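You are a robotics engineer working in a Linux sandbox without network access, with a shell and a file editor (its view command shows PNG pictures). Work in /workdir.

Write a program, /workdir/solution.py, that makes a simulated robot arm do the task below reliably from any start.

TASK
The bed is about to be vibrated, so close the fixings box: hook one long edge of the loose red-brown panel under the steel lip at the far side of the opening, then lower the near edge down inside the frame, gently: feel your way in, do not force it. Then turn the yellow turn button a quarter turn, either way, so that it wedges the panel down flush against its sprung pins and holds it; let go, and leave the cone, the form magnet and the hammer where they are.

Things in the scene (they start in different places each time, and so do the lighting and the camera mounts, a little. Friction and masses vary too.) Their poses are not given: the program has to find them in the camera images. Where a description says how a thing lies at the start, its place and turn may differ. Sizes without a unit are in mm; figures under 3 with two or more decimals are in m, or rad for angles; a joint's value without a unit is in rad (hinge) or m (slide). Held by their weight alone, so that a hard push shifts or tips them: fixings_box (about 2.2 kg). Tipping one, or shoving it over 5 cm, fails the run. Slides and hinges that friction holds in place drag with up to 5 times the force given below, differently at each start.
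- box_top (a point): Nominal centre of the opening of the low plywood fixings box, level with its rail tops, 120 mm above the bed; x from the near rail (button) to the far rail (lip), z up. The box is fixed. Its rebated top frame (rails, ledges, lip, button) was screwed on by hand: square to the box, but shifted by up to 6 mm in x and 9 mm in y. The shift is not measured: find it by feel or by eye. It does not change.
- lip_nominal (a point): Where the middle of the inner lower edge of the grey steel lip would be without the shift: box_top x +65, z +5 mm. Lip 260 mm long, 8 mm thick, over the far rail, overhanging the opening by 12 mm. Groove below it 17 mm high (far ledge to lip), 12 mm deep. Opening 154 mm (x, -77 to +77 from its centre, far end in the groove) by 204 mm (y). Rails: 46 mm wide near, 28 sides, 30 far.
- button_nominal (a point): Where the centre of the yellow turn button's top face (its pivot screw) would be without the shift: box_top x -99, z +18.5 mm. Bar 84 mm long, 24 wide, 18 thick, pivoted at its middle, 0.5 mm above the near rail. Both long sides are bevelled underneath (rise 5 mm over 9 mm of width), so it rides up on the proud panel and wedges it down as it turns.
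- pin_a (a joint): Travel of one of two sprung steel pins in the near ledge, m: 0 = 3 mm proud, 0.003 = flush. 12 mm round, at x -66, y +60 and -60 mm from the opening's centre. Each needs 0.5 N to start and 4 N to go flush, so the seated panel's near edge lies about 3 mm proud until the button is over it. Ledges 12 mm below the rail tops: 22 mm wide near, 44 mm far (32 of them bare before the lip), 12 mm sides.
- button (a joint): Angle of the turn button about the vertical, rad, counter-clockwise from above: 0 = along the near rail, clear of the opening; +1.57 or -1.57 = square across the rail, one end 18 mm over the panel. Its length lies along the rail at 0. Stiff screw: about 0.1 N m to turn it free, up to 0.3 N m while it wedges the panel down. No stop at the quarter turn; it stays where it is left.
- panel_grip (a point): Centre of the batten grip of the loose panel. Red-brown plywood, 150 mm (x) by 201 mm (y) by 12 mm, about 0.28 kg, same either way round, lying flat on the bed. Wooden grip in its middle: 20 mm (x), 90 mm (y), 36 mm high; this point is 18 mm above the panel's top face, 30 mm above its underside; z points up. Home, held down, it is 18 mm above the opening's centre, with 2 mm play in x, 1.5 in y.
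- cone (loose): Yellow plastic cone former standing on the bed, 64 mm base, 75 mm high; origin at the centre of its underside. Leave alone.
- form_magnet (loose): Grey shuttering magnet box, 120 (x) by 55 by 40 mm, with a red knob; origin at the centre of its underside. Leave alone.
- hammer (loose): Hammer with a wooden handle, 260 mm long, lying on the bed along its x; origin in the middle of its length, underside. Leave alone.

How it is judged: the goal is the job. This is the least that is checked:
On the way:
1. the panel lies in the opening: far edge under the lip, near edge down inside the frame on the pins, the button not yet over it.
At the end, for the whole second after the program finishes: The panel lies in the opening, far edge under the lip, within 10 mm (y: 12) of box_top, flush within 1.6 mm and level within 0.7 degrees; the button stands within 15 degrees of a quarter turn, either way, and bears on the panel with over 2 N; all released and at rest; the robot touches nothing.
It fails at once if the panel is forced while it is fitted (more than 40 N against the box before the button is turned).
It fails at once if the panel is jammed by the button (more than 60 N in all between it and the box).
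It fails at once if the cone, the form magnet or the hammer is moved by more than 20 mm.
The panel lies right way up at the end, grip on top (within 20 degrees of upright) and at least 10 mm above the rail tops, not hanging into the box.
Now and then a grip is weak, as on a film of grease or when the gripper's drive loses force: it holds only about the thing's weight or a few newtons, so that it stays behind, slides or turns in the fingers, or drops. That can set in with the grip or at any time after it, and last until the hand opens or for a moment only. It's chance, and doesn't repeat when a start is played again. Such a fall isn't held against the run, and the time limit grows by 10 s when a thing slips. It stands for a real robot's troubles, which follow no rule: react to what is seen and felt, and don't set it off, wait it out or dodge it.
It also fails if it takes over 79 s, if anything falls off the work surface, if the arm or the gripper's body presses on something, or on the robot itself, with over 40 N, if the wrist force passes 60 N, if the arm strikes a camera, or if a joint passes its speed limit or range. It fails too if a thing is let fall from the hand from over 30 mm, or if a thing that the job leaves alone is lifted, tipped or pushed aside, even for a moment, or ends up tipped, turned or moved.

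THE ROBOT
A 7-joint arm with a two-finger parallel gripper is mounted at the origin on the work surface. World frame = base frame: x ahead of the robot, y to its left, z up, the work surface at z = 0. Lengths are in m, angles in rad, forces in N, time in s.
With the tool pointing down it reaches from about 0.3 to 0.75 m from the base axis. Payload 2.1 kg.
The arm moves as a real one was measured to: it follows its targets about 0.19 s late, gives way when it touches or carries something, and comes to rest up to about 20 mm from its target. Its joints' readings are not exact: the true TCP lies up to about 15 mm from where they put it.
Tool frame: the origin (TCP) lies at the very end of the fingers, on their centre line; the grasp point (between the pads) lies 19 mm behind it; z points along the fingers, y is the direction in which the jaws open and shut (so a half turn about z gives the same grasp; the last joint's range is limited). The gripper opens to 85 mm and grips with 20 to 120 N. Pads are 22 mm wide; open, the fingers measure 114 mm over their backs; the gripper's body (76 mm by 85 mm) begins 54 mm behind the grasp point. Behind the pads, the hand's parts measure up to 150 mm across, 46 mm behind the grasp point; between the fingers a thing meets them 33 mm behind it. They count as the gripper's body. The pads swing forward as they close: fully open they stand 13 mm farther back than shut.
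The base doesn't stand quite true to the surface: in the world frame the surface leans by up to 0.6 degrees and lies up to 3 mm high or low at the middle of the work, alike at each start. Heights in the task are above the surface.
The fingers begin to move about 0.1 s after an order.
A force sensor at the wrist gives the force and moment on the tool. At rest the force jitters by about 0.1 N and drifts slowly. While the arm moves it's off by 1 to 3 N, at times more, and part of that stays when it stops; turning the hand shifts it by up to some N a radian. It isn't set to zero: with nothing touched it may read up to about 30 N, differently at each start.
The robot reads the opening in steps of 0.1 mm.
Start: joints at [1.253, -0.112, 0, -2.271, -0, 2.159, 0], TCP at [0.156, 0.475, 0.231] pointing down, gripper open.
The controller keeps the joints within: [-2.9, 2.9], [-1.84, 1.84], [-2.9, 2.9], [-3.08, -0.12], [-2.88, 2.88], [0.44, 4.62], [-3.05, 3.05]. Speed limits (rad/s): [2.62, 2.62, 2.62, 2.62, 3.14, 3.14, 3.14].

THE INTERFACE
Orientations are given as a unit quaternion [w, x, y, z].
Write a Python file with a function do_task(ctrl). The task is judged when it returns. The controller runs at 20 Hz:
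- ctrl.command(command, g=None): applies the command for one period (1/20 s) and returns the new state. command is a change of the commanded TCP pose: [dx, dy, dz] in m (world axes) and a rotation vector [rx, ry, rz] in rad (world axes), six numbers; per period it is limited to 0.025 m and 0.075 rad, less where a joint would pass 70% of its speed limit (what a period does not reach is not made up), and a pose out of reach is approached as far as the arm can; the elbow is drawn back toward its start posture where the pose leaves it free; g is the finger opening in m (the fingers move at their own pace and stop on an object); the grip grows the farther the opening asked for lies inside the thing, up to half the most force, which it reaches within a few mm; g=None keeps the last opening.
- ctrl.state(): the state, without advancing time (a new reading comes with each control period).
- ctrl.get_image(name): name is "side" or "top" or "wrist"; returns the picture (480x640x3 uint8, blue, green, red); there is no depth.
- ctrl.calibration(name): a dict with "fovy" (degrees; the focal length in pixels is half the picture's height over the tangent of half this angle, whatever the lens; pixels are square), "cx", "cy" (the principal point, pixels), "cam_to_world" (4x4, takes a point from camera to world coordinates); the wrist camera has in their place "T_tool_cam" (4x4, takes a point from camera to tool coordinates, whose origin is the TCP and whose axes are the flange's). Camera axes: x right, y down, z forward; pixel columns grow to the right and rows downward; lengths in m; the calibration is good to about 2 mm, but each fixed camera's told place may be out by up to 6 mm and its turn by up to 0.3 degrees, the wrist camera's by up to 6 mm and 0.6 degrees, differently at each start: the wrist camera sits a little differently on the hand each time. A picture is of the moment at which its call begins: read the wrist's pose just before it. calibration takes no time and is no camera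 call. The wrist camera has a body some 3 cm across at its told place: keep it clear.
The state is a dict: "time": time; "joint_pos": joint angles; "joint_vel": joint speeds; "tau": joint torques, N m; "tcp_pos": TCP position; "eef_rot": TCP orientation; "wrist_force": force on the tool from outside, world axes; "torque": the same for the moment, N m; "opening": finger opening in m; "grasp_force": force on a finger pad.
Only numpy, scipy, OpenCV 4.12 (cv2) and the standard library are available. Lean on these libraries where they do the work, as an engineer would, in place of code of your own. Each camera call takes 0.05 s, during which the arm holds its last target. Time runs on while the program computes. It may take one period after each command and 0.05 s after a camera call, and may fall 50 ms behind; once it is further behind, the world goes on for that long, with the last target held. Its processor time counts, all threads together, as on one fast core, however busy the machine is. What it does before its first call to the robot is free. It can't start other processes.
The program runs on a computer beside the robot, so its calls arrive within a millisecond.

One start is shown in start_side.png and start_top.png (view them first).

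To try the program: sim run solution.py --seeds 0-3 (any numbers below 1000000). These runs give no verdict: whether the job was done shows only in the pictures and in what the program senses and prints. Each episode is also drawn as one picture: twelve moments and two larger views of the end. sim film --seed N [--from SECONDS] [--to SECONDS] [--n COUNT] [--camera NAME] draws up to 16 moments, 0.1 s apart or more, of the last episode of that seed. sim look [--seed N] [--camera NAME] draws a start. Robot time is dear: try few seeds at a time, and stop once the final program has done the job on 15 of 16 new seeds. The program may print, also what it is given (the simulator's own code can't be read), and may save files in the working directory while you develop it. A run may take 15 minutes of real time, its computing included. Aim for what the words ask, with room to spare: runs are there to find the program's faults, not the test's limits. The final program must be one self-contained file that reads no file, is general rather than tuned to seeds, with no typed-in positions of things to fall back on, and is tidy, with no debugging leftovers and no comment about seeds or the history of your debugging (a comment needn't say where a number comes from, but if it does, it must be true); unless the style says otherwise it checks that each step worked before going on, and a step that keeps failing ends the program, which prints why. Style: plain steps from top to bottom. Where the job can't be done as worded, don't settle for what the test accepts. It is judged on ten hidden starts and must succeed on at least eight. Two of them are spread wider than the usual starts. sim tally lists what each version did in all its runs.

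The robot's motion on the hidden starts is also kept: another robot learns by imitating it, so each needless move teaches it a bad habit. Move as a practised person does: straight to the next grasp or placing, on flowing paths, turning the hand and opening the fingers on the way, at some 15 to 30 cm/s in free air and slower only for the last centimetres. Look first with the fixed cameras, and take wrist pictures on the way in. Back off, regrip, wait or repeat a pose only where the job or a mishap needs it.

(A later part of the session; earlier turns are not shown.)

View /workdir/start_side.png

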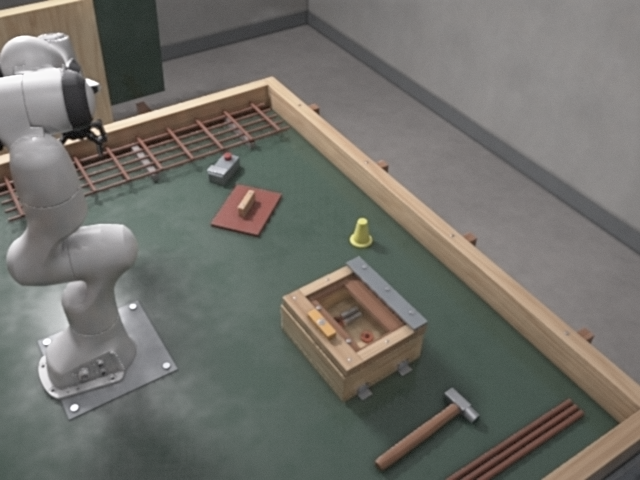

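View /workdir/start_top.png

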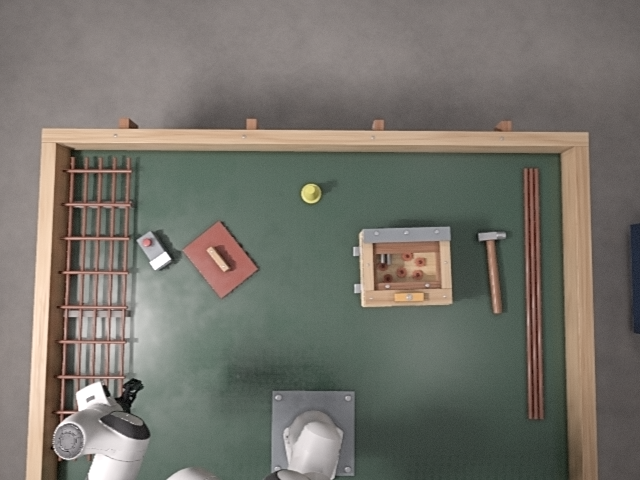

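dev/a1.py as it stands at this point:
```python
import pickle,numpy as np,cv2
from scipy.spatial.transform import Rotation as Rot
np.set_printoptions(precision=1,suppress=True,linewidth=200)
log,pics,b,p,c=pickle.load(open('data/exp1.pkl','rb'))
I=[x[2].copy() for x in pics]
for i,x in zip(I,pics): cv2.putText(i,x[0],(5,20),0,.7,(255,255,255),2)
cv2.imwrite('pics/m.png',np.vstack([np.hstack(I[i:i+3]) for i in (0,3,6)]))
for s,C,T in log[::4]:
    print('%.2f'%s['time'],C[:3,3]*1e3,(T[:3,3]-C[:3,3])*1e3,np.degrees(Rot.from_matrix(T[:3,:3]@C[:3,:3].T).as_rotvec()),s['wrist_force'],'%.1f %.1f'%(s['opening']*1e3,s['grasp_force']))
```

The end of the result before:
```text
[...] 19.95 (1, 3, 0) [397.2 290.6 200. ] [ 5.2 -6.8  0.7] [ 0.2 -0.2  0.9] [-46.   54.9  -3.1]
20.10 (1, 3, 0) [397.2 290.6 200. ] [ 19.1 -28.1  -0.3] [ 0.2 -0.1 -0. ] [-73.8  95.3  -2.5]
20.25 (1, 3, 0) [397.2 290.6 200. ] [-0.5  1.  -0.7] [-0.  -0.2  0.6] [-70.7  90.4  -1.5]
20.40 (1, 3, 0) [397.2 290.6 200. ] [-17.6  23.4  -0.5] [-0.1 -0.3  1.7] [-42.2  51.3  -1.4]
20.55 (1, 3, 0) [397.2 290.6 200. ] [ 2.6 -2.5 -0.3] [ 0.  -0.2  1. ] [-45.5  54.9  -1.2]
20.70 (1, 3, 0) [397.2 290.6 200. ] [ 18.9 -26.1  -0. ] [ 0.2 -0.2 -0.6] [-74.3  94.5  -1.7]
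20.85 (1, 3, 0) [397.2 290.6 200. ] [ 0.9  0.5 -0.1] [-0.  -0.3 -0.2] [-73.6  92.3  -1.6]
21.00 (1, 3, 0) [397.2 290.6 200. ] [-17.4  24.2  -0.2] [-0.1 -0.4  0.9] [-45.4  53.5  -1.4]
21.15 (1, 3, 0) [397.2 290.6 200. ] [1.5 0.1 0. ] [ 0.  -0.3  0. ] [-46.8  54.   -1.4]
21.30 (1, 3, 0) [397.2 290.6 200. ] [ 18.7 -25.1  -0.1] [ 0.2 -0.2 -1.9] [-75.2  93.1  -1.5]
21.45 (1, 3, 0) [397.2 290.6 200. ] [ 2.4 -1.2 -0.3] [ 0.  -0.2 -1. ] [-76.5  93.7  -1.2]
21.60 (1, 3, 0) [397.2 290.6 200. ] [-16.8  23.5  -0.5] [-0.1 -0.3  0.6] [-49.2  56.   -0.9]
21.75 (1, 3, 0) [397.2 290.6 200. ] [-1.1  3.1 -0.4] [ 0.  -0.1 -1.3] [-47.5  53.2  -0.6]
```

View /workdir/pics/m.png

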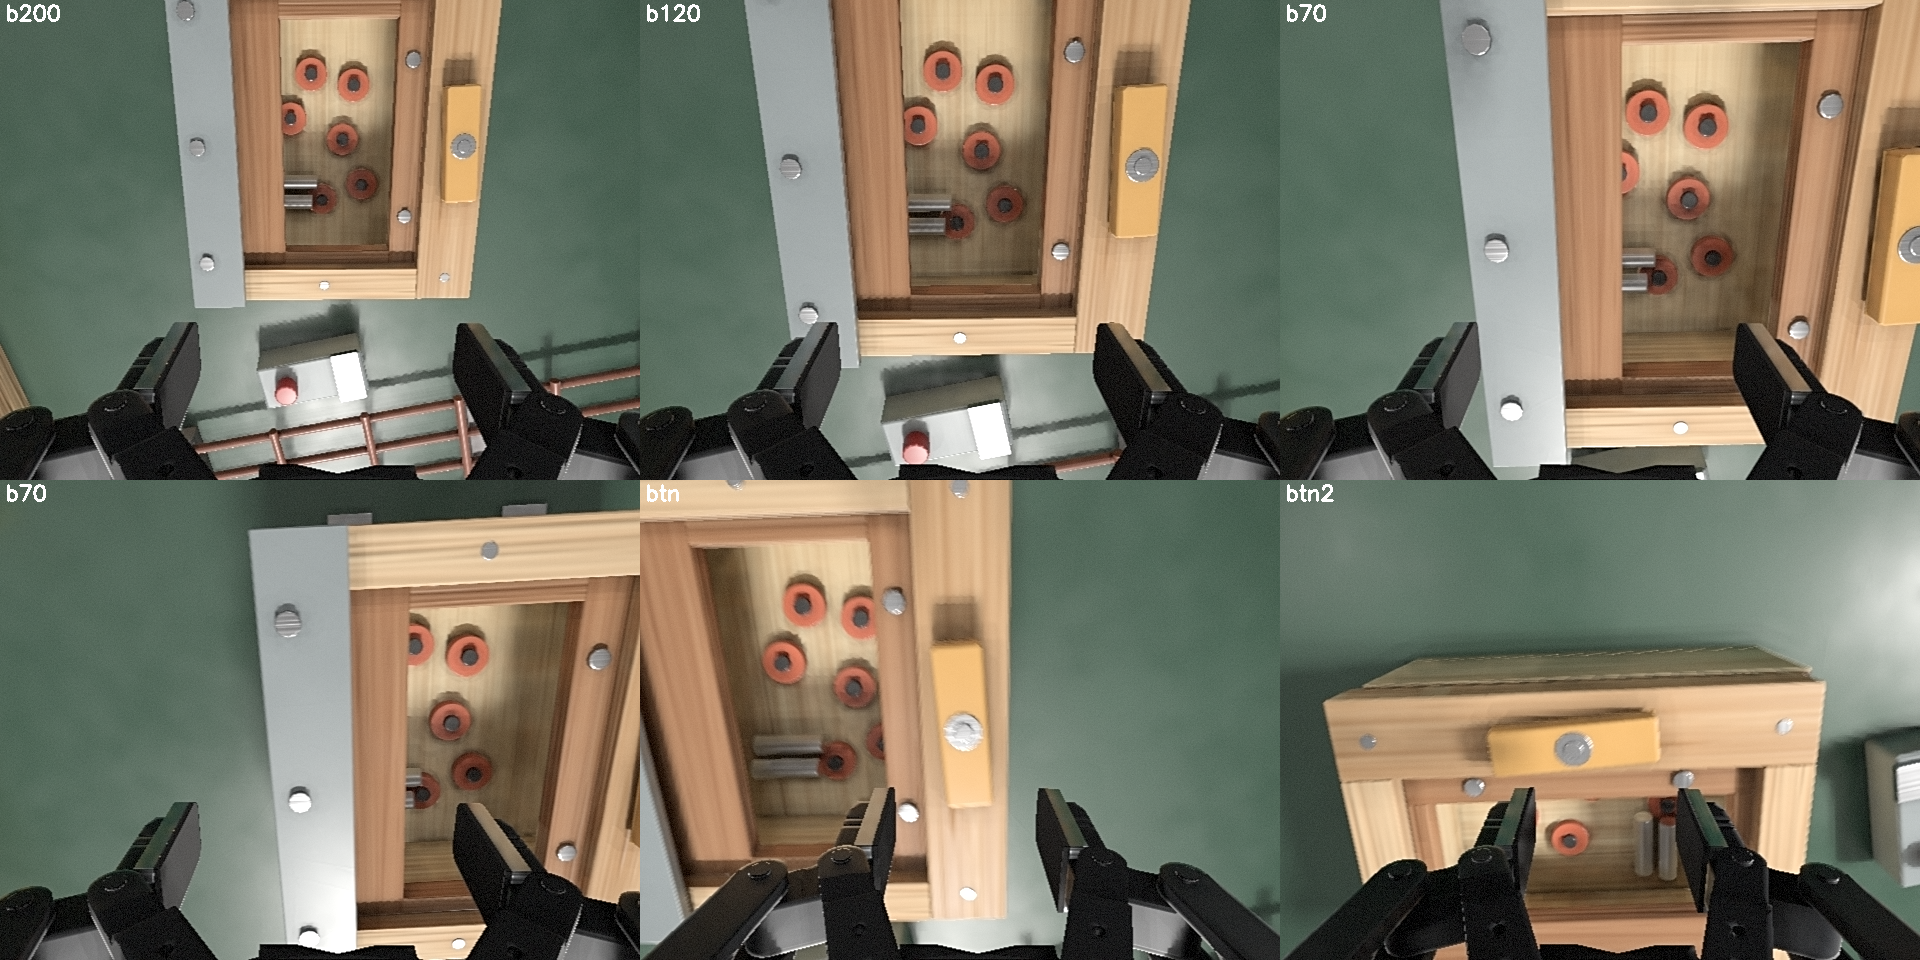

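```bash
cd /workdir; cat > dev/ident.py <<'E'
import pickle,numpy as np
from scipy.optimize import least_squares
np.set_printoptions(precision=3,suppress=True,linewidth=200)
log=pickle.load(open('data/exp2.pkl','rb'))[0]
t=np.array([l[0]['time'] for l in log]); X=np.array([l[2][:3,3] for l in log]); U=np.array([l[3][:3,3] for l in log])
a=np.arctan2(.27,.5); R=np.array([[np.cos(a),np.sin(a),0],[-np.sin(a),np.cos(a),0],[0,0,1]])
X=X@R.T;U=U@R.T
m=(t>3)&(t<19.4)
def step(p,st,u):
    w,z,tau,fr,d=p; x,v,f,q=st
    for k in range(10):
        h=.005
        f+=h*((u[1] if k*h>=d else u[0])-f)/tau
        q+=np.clip(h*v/.0008*(1-q*np.sign(v)),-1,1); q=np.clip(q,-1,1)
        v+=h*(w*w*(f-x-fr*q)-2*z*w*v); x+=h*v
    return x,v,f,q
def sim(p,u,x0):
    st=(x0,0,u[0],0);o=[]
    for i in range(len(u)):
        st=step(p,st,(u[max(i-1,0)],u[i])); o.append(st[0])
    return np.array(o)
P=[]
for ax in range(3):
    best=None
    for d in (0,.02,.04):
        r=least_squares(lambda p: sim((*p[:4],d),U[m,ax],X[m,ax][0])+p[4]-X[m,ax],[7,.5,.04,.003,0],bounds=([1,0,.006,0,-1],[30,3,1,.02,1]),x_scale=[5,.5,.05,.003,.003])
        print(ax,d,r.x,np.std(r.fun)*1e3)
        if best is None or r.cost<best[0]: best=(r.cost,(*r.x[:4],d))
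    P.append(best[1])
pickle.dump(P,open('data/plant.pkl','wb'))
def loop(p,kp,ki,kd,amp):
    st=(0,0,0,0);I=0;u0=0;e0=0;E=[];xp=0
    for i in range(60):
        e=amp-st[0]; I+=.05*ki*e*(i>4); u=amp+(kp*e if i>4 else 0)+I-kd*(st[0]-xp)/.05*(i>4); xp=st[0]
        st=step(p,st,(u0,u));u0=u;E.append(e)
    return np.abs(E[12:]).mean()/amp
for kp in (0,.3,.6,1):
  for ki in (2,3,4):
    for kd in (0,.05,.1,.15):
        print(kp,ki,kd,np.array([loop(p,kp,ki,kd,A) for A in (.003,.05) for p in P]))
E
python3 dev/ident.py
python3 -c "
import pickle,cv2,numpy as np
p=pickle.load(open('data/exp2.pkl','rb'))[1]
q=pickle.load(open('data/exp1.pkl','rb'))[1]
cv2.imwrite('pics/z.png',np.hstack([cv2.resize(i,None,fx=2.5,fy=2.5,interpolation=cv2.INTER_CUBIC) for i in (p[2][2][:,140:400],q[6][2][:,:260],p[1][2][:,400:600])]))"
```

View /workdir/pics/z.png

```text
0 0 [7.078 1.072 0.076 0.003 0.002] 2.7335820578273493
0 0.02 [7.596 1.132 0.062 0.003 0.002] 2.6678343410279117
0 0.04 [8.305 1.209 0.049 0.003 0.002] 2.608284628794648
1 0 [ 5.236  1.452  0.058  0.012 -0.007] 13.62230033206324
1 0.02 [ 5.846  1.536  0.051  0.013 -0.008] 13.399174104115179
1 0.04 [ 6.61   1.626  0.043  0.013 -0.008] 13.187039607897814
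2 0 [ 7.792  0.44   0.106  0.003 -0.003] 2.243575251511841
2 0.02 [ 7.932  0.477  0.08   0.003 -0.003] 2.2298011819492434
2 0.04 [ 7.534  0.516  0.042  0.003 -0.003] 2.2309659214588287
0 2 0 [0.128 0.674 0.098 0.083 0.205 0.029]
0 2 0.05 [0.141 0.675 0.1   0.093 0.211 0.032]
0 2 0.1 [0.152 0.677 0.108 0.104 0.217 0.045]
0 2 0.15 [0.163 0.678 0.115 0.115 0.224 0.057]
0 3 0 [0.129 0.487 0.076 0.102 0.216 0.04 ]
0 3 0.05 [0.141 0.49  0.083 0.107 0.223 0.032]
0 3 0.1 [0.152 0.493 0.096 0.114 0.233 0.043]
0 3 0.15 [0.163 0.496 0.105 0.121 0.243 0.057]
0 4 0 [0.148 0.362 0.11  0.121 0.243 0.056]
0 4 0.05 [0.156 0.366 0.106 0.123 0.241 0.043]
0 4 0.1 [0.164 0.37  0.109 0.13  0.24  0.051]
0 4 0.15 [0.172 0.373 0.117 0.136 0.241 0.064]
0.3 2 0 [0.101 0.653 0.103 0.066 0.149 0.019]
0.3 2 0.05 [0.105 0.654 0.102 0.073 0.154 0.03 ]
0.3 2 0.1 [0.112 0.655 0.101 0.081 0.161 0.033]
0.3 2 0.15 [0.12  0.657 0.101 0.091 0.168 0.047]
0.3 3 0 [0.066 0.478 0.045 0.071 0.174 0.033]
0.3 3 0.05 [0.082 0.48  0.043 0.075 0.182 0.026]
0.3 3 0.1 [0.096 0.482 0.053 0.082 0.191 0.032]
0.3 3 0.15 [0.108 0.485 0.066 0.089 0.199 0.043]
0.3 4 0 [0.084 0.343 0.042 0.087 0.185 0.041]
0.3 4 0.05 [0.096 0.347 0.041 0.089 0.187 0.032]
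0.3 4 0.1 [0.107 0.351 0.052 0.093 0.189 0.032]
0.3 4 0.15 [0.118 0.354 0.069 0.099 0.193 0.043]
0.6 2 0 [0.104 0.632 0.106 0.059 0.108 0.025]
0.6 2 0.05 [0.103 0.634 0.105 0.061 0.112 0.025]
0.6 2 0.1 [0.103 0.635 0.104 0.066 0.119 0.029]
0.6 2 0.15 [0.104 0.636 0.103 0.073 0.126 0.037]
0.6 3 0 [0.043 0.468 0.043 0.055 0.147 0.029]
0.6 3 0.05 [0.048 0.47  0.049 0.059 0.152 0.022]
0.6 3 0.1 [0.059 0.472 0.047 0.064 0.158 0.028]
0.6 3 0.15 [0.07  0.474 0.047 0.07  0.164 0.034]
0.6 4 0 [0.035 0.332 0.023 0.063 0.147 0.047]
0.6 4 0.05 [0.05  0.335 0.023 0.066 0.15  0.018]
0.6 4 0.1 [0.064 0.338 0.026 0.069 0.154 0.025]
0.6 4 0.15 [0.077 0.341 0.039 0.074 0.159 0.032]
1 2 0 [0.105 0.606 0.066 0.052 0.074 0.037]
1 2 0.05 [0.105 0.607 0.083 0.053 0.073 0.016]
1 2 0.1 [0.104 0.608 0.096 0.051 0.078 0.021]
1 2 0.15 [0.104 0.609 0.104 0.055 0.085 0.027]
1 3 0 [0.049 0.454 0.023 0.049 0.121 0.05 ]
1 3 0.05 [0.048 0.456 0.032 0.052 0.12  0.018]
1 3 0.1 [0.047 0.458 0.041 0.054 0.122 0.021]
1 3 0.15 [0.047 0.46  0.049 0.057 0.126 0.028]
1 4 0 [0.016 0.329 0.03  0.046 0.116 0.069]
1 4 0.05 [0.018 0.33  0.029 0.049 0.12  0.021]
1 4 0.1 [0.027 0.331 0.032 0.053 0.124 0.019]
1 4 0.15 [0.039 0.332 0.037 0.056 0.13  0.025]
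```

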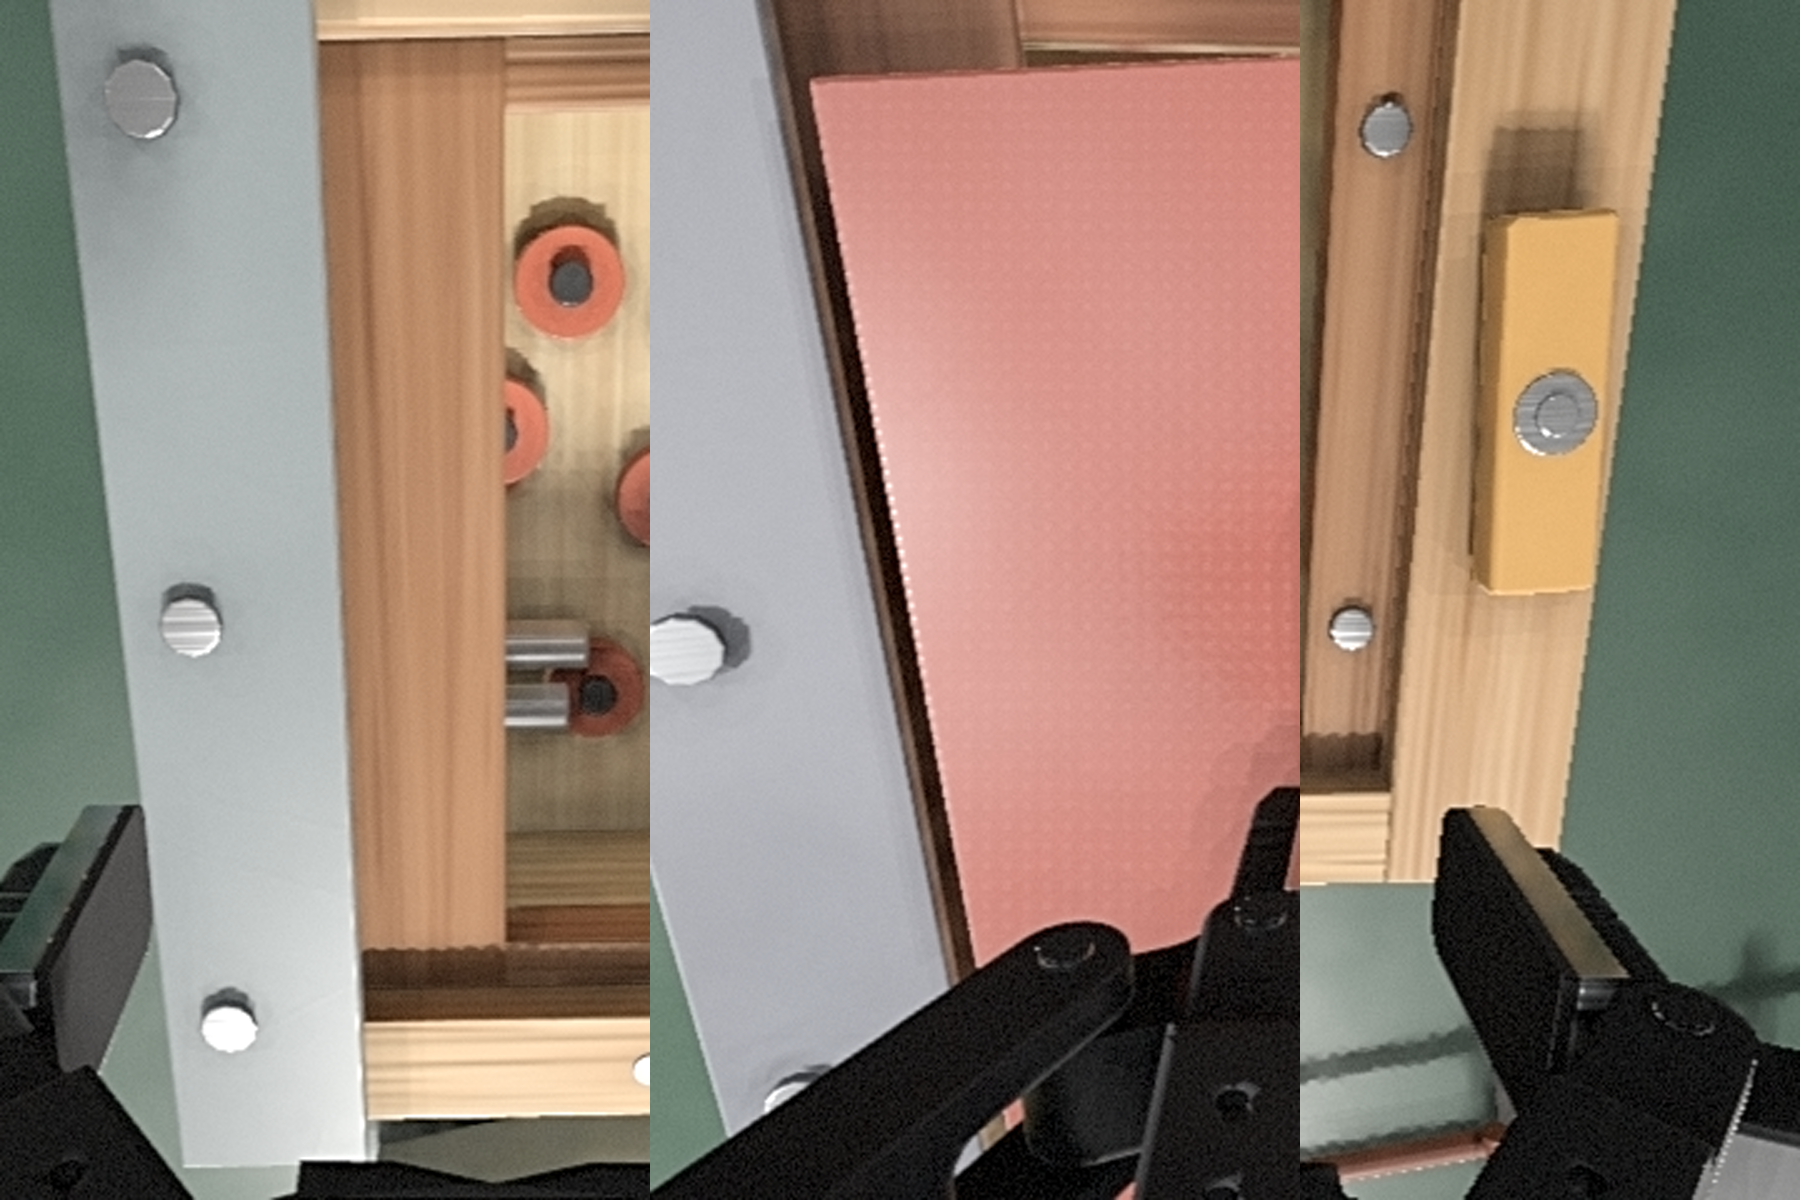

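```bash
cd /workdir; cat > dev/vis.py <<'E'
import itertools
import cv2
import numpy as np
from scipy.spatial.transform import Rotation
inv = np.linalg.inv
MM = 1e-3
DEG = np.pi / 180

def pose(x=0.0, y=0.0, z=0.0, yaw=0.0, tilt=0.0, roll=0.0):
    T = np.eye(4)
    T[:3, :3] = Rotation.from_euler("ZYX", [yaw, tilt, roll]).as_matrix()
    T[:3, 3] = x, y, z
    return T

def to_pose(v):
    v = np.asarray(v, float)
    T = np.zeros(v.shape[:-1] + (4, 4))
    T[..., :3, :3] = Rotation.from_rotvec(v[..., 3:]).as_matrix()
    T[..., :3, 3] = v[..., :3]
    T[..., 3, 3] = 1
    return T

def to_vector(T):
    return np.r_[T[:3, 3], Rotation.from_matrix(T[:3, :3]).as_rotvec()]

def spread(mm, deg):
    return np.diag(np.r_[np.broadcast_to(mm, 3) * MM, np.broadcast_to(deg, 3) * DEG] ** 2)

def grid(x=0, y=0, z=0, rx=0, ry=0, rz=0):
    axes = [np.atleast_1d(a) for a in (x, y, z, rx, ry, rz)]
    return to_pose(np.array(list(itertools.product(*axes))) * np.repeat([MM, DEG], 3))

RED, GREY, WARM, PALE, YELLOW = range(5)

class Outline:
    def __init__(self, edges, step):
        rows = []
        for name,(a, b, hue) in enumerate(edges):
            a, b = np.array(a, float), np.array(b, float)
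            length = np.linalg.norm(b - a)
            n = max(4, round(length / step))
            for u in (np.arange(n) + 0.5) / n:
                rows.append(np.r_[(a + u * (b - a)) * MM, (b - a) / length, hue, name])
        rows = np.array(rows)
        self.points, self.along, self.hue = rows[:, :3], rows[:, 3:6], rows[:, 6].astype(int)
        self.name=rows[:,7].astype(int)

def rectangle(hx, hy, z, hue):
    c = [(hx, -hy, z), (hx, hy, z), (-hx, hy, z), (-hx, -hy, z)]
    return [(c[i], c[(i + 1) % 4], hue) for i in range(4)]

# the named hue lies on the left of the edge, seen from above
PANEL_EDGES = rectangle(75, 100.5, 0, RED)
BATTEN = [((-9,-45,0),(-9,-45,0),RED)]
PANEL = Outline(PANEL_EDGES, 6)
FRAME = Outline([
    ((65, 100, 5), (65, -100, 5), GREY),
    ((107, -130, 13), (107, 130, 13), GREY),
    ((65, -130, 13), (107, -130, 13), GREY),
    ((107, 130, 13), (65, 130, 13), GREY),
    ((-123, 130, 0), (-123, -130, 0), WARM),
    ((60, 130, 0), (-123, 130, 0), WARM),
    ((62, -102, 0), (-75, -102, 0), PALE),
    ((-75, 102, 0), (62, 102, 0), PALE),
    ((-77, -100, 0), (-77, 100, 0), PALE),
], 4)
BUTTON = Outline(rectangle(12, 42, 0, YELLOW), 3)
HAND_IN_VIEW = np.array([(0, 385), (80, 370), (140, 300), (230, 280), (410, 280), (500, 300), (560, 370), (640, 385), (640, 480), (0, 480)])
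LOG = np.log(np.arange(256, dtype=np.float32) + 12)

class View:
    def __init__(self, image, cal, camera):
        self.image=image
        f = 240 / np.tan(cal["fovy"] * DEG / 2)
        self.K = np.array([[f, 0, cal["cx"]], [0, f, cal["cy"]], [0, 0, 1]])
        self.camera = camera
        b, g, r = cv2.split(cv2.LUT(cv2.GaussianBlur(image, (3, 3), 0), LOG))
        rg, gb = r - g, g - b
        self.hues = np.stack([rg - 0.7 * gb, -cv2.magnitude(rg, gb), rg, -1.5 * rg, gb])
        self.clear = np.ones(image.shape[:2], np.uint8)
        if "T_tool_cam" in cal:
            cv2.fillPoly(self.clear, [HAND_IN_VIEW], 0)
        self.clear[[0, -1]] = self.clear[:, [0, -1]] = 0

    def project(self, T, points):
        M = self.K @ (inv(self.camera) @ T)[..., :3, :]
        q = points @ np.swapaxes(M[..., :3], -1, -2) + M[..., None, :, 3]
        return q[..., :2] / np.maximum(q[..., 2:], 0.01)

    def hide(self, T, corners):
        hull = cv2.convexHull(self.project(T, corners).round().astype(np.int32))
        cv2.fillConvexPoly(self.clear, hull, 0)

    def edges(self, T, outline):
        at = self.project(T, outline.points)
        d = self.project(T, outline.points + MM * outline.along) - at
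        d /= np.linalg.norm(d, axis=-1, keepdims=True) + 1e-9
        return at, d[..., ::-1] * (1, -1)

    def read(self, pixels, hue):
        u = np.clip(pixels[..., 0] + 0.5, 0, 639).astype(int)
        v = np.clip(pixels[..., 1] + 0.5, 0, 479).astype(int)
        return np.where(self.clear[v, u], self.hues[hue, v, u], np.nan)

    def search(self, outline, poses, reach):
        at, inward = self.edges(poses, outline)
        step = self.read(at + reach * inward, outline.hue) - self.read(at - reach * inward, outline.hue)
        return poses[np.argmax(np.nansum(np.clip(step, -0.1, 0.2), axis=-1))]

    def fit(self, outline, T, cov, reaches=(12, 6, 4)):
        prior, info = T, inv(cov)
        for reach in reaches:
            at, inward = self.edges(T, outline)
            s = np.arange(-reach - 2, reach + 3)
            line = self.read(at[:, None] + s[:, None] * inward[:, None], outline.hue[:, None])
            step = line[:, 4:] + line[:, 3:-1] - line[:, 1:-3] - line[:, :-4]
            visible = np.isfinite(step[:, reach])
            step = np.nan_to_num(step / 2)
            peak = step.argmax(1)
            height = step.max(1)
            near = np.abs(np.arange(step.shape[1]) - peak[:, None]) <= 2
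            mass = np.clip(step - 0.5 * height[:, None], 0, None) * near + 1e-9
            offset = mass @ s[2:-2] / mass.sum(1)
            found = visible & (height > 0.06)
            nudged = self.project(T @ to_pose(1e-5 * np.eye(6)), outline.points)
            J = ((nudged - at) * inward).sum(-1).T / 1e-5
            drift, move = to_vector(inv(prior) @ T), np.zeros(6)
            for scale in (reach, reach / 2, reach / 4):
                w = found / (1 + ((offset - J @ move) / scale) ** 2) ** 2 / 2.0 ** 2
                H = J.T * w @ J + info
                move = np.linalg.solve(H, J.T * w @ offset - info @ drift)
            T = T @ to_pose(move)
        good = found & (np.abs(offset - J @ move) < 2)
        self.dbg=(at,inward,offset,found,good,visible,offset-J@move,height)
        return T, inv(H), good.sum() / max(visible.sum(), 10)

def draw(v,img=None):
    img=v.image.copy() if img is None else img
    at,inw,off,found,good,vis,*_=v.dbg
    for a,n,o,f,g,s in zip(at,inw,off,found,good,vis):
        if s: cv2.circle(img,tuple(np.round(a*16).astype(int)),24,(255,0,0) if g else (0,0,255) if f else (0,0,0),-1,cv2.LINE_AA,4)
    return img
def show(T): return np.r_[T[:3,3]*1e3,Rotation.from_matrix(T[:3,:3]).as_euler('ZYX',degrees=True)]
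def resid(v,o):
    at,inw,off,found,good,vis,r,h=v.dbg
    return ' '.join('%d:%d/%d %.1f h%.2f|'%(k,(good&(o.name==k)).sum(),(vis&(o.name==k)).sum(),np.median(r[found&(o.name==k)]),np.median(h[found&(o.name==k)])) for k in np.unique(o.name) if (found&(o.name==k)).any())
E
cat > dev/t1.py <<'E'
from vis import *
import pickle,time
cv2.setNumThreads(1)
np.set_printoptions(precision=1,suppress=True,linewidth=200)
log,pics,b,p,c,top,ct=pickle.load(open('data/exp2.pkl','rb'))
out=[]
v=View(top,ct,ct['cam_to_world']); B,_,q=v.fit(FRAME,pose(b[1],b[2],.12,b[3]),spread((10,10,.1),(.01,.01,5)),(4,3,3)); print('top',show(B),q,resid(v,FRAME)); out.append(draw(v))
for n,T,img,s in pics[:3]+pics[4:]:
    t=time.time(); v=View(img,c,T@c['T_tool_cam']); t1=time.time()
    F=v.search(FRAME,B@grid(x=np.arange(-20,21,4),y=np.arange(-20,21,4),z=(-8,0,8)),7); t2=time.time()
    F,P,q=v.fit(FRAME,F,spread(5,2)); print(n,show(F),q,np.array([t1-t,t2-t1,time.time()-t2])*1e3,resid(v,FRAME)); out.append(draw(v))
log,pics,b,p,c=pickle.load(open('data/exp1.pkl','rb'))
P0=pose(p[1],p[2],.012,p[3])
for n,T,img,s in pics[:6]:
    v=View(img,c,T@c['T_tool_cam'])
    if n in('lift','h60'): P0=T@G
    F=v.search(PANEL,P0@grid(x=np.arange(-20,21,4),y=np.arange(-20,21,4),rz=(-4,0,4)),7)
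    F,P,q=v.fit(PANEL,F,spread(5,2)); G=inv(T)@F; print(n,show(F),show(G),q,resid(v,PANEL)); out.append(draw(v))
cv2.imwrite('pics/m.png',np.vstack([np.hstack(out[i:i+3]) for i in (0,3,6)]))
E
PYTHONPATH=dev python3 dev/t1.py
```

View /workdir/pics/m.png

```text
Traceback (most recent call last):
  File "/workdir/dev/t1.py", line 1, in <module>
    from vis import *
  File "/workdir/dev/vis.py", line 2, in <module>
    import cv2
ModuleNotFoundError: No module named 'cv2'
```

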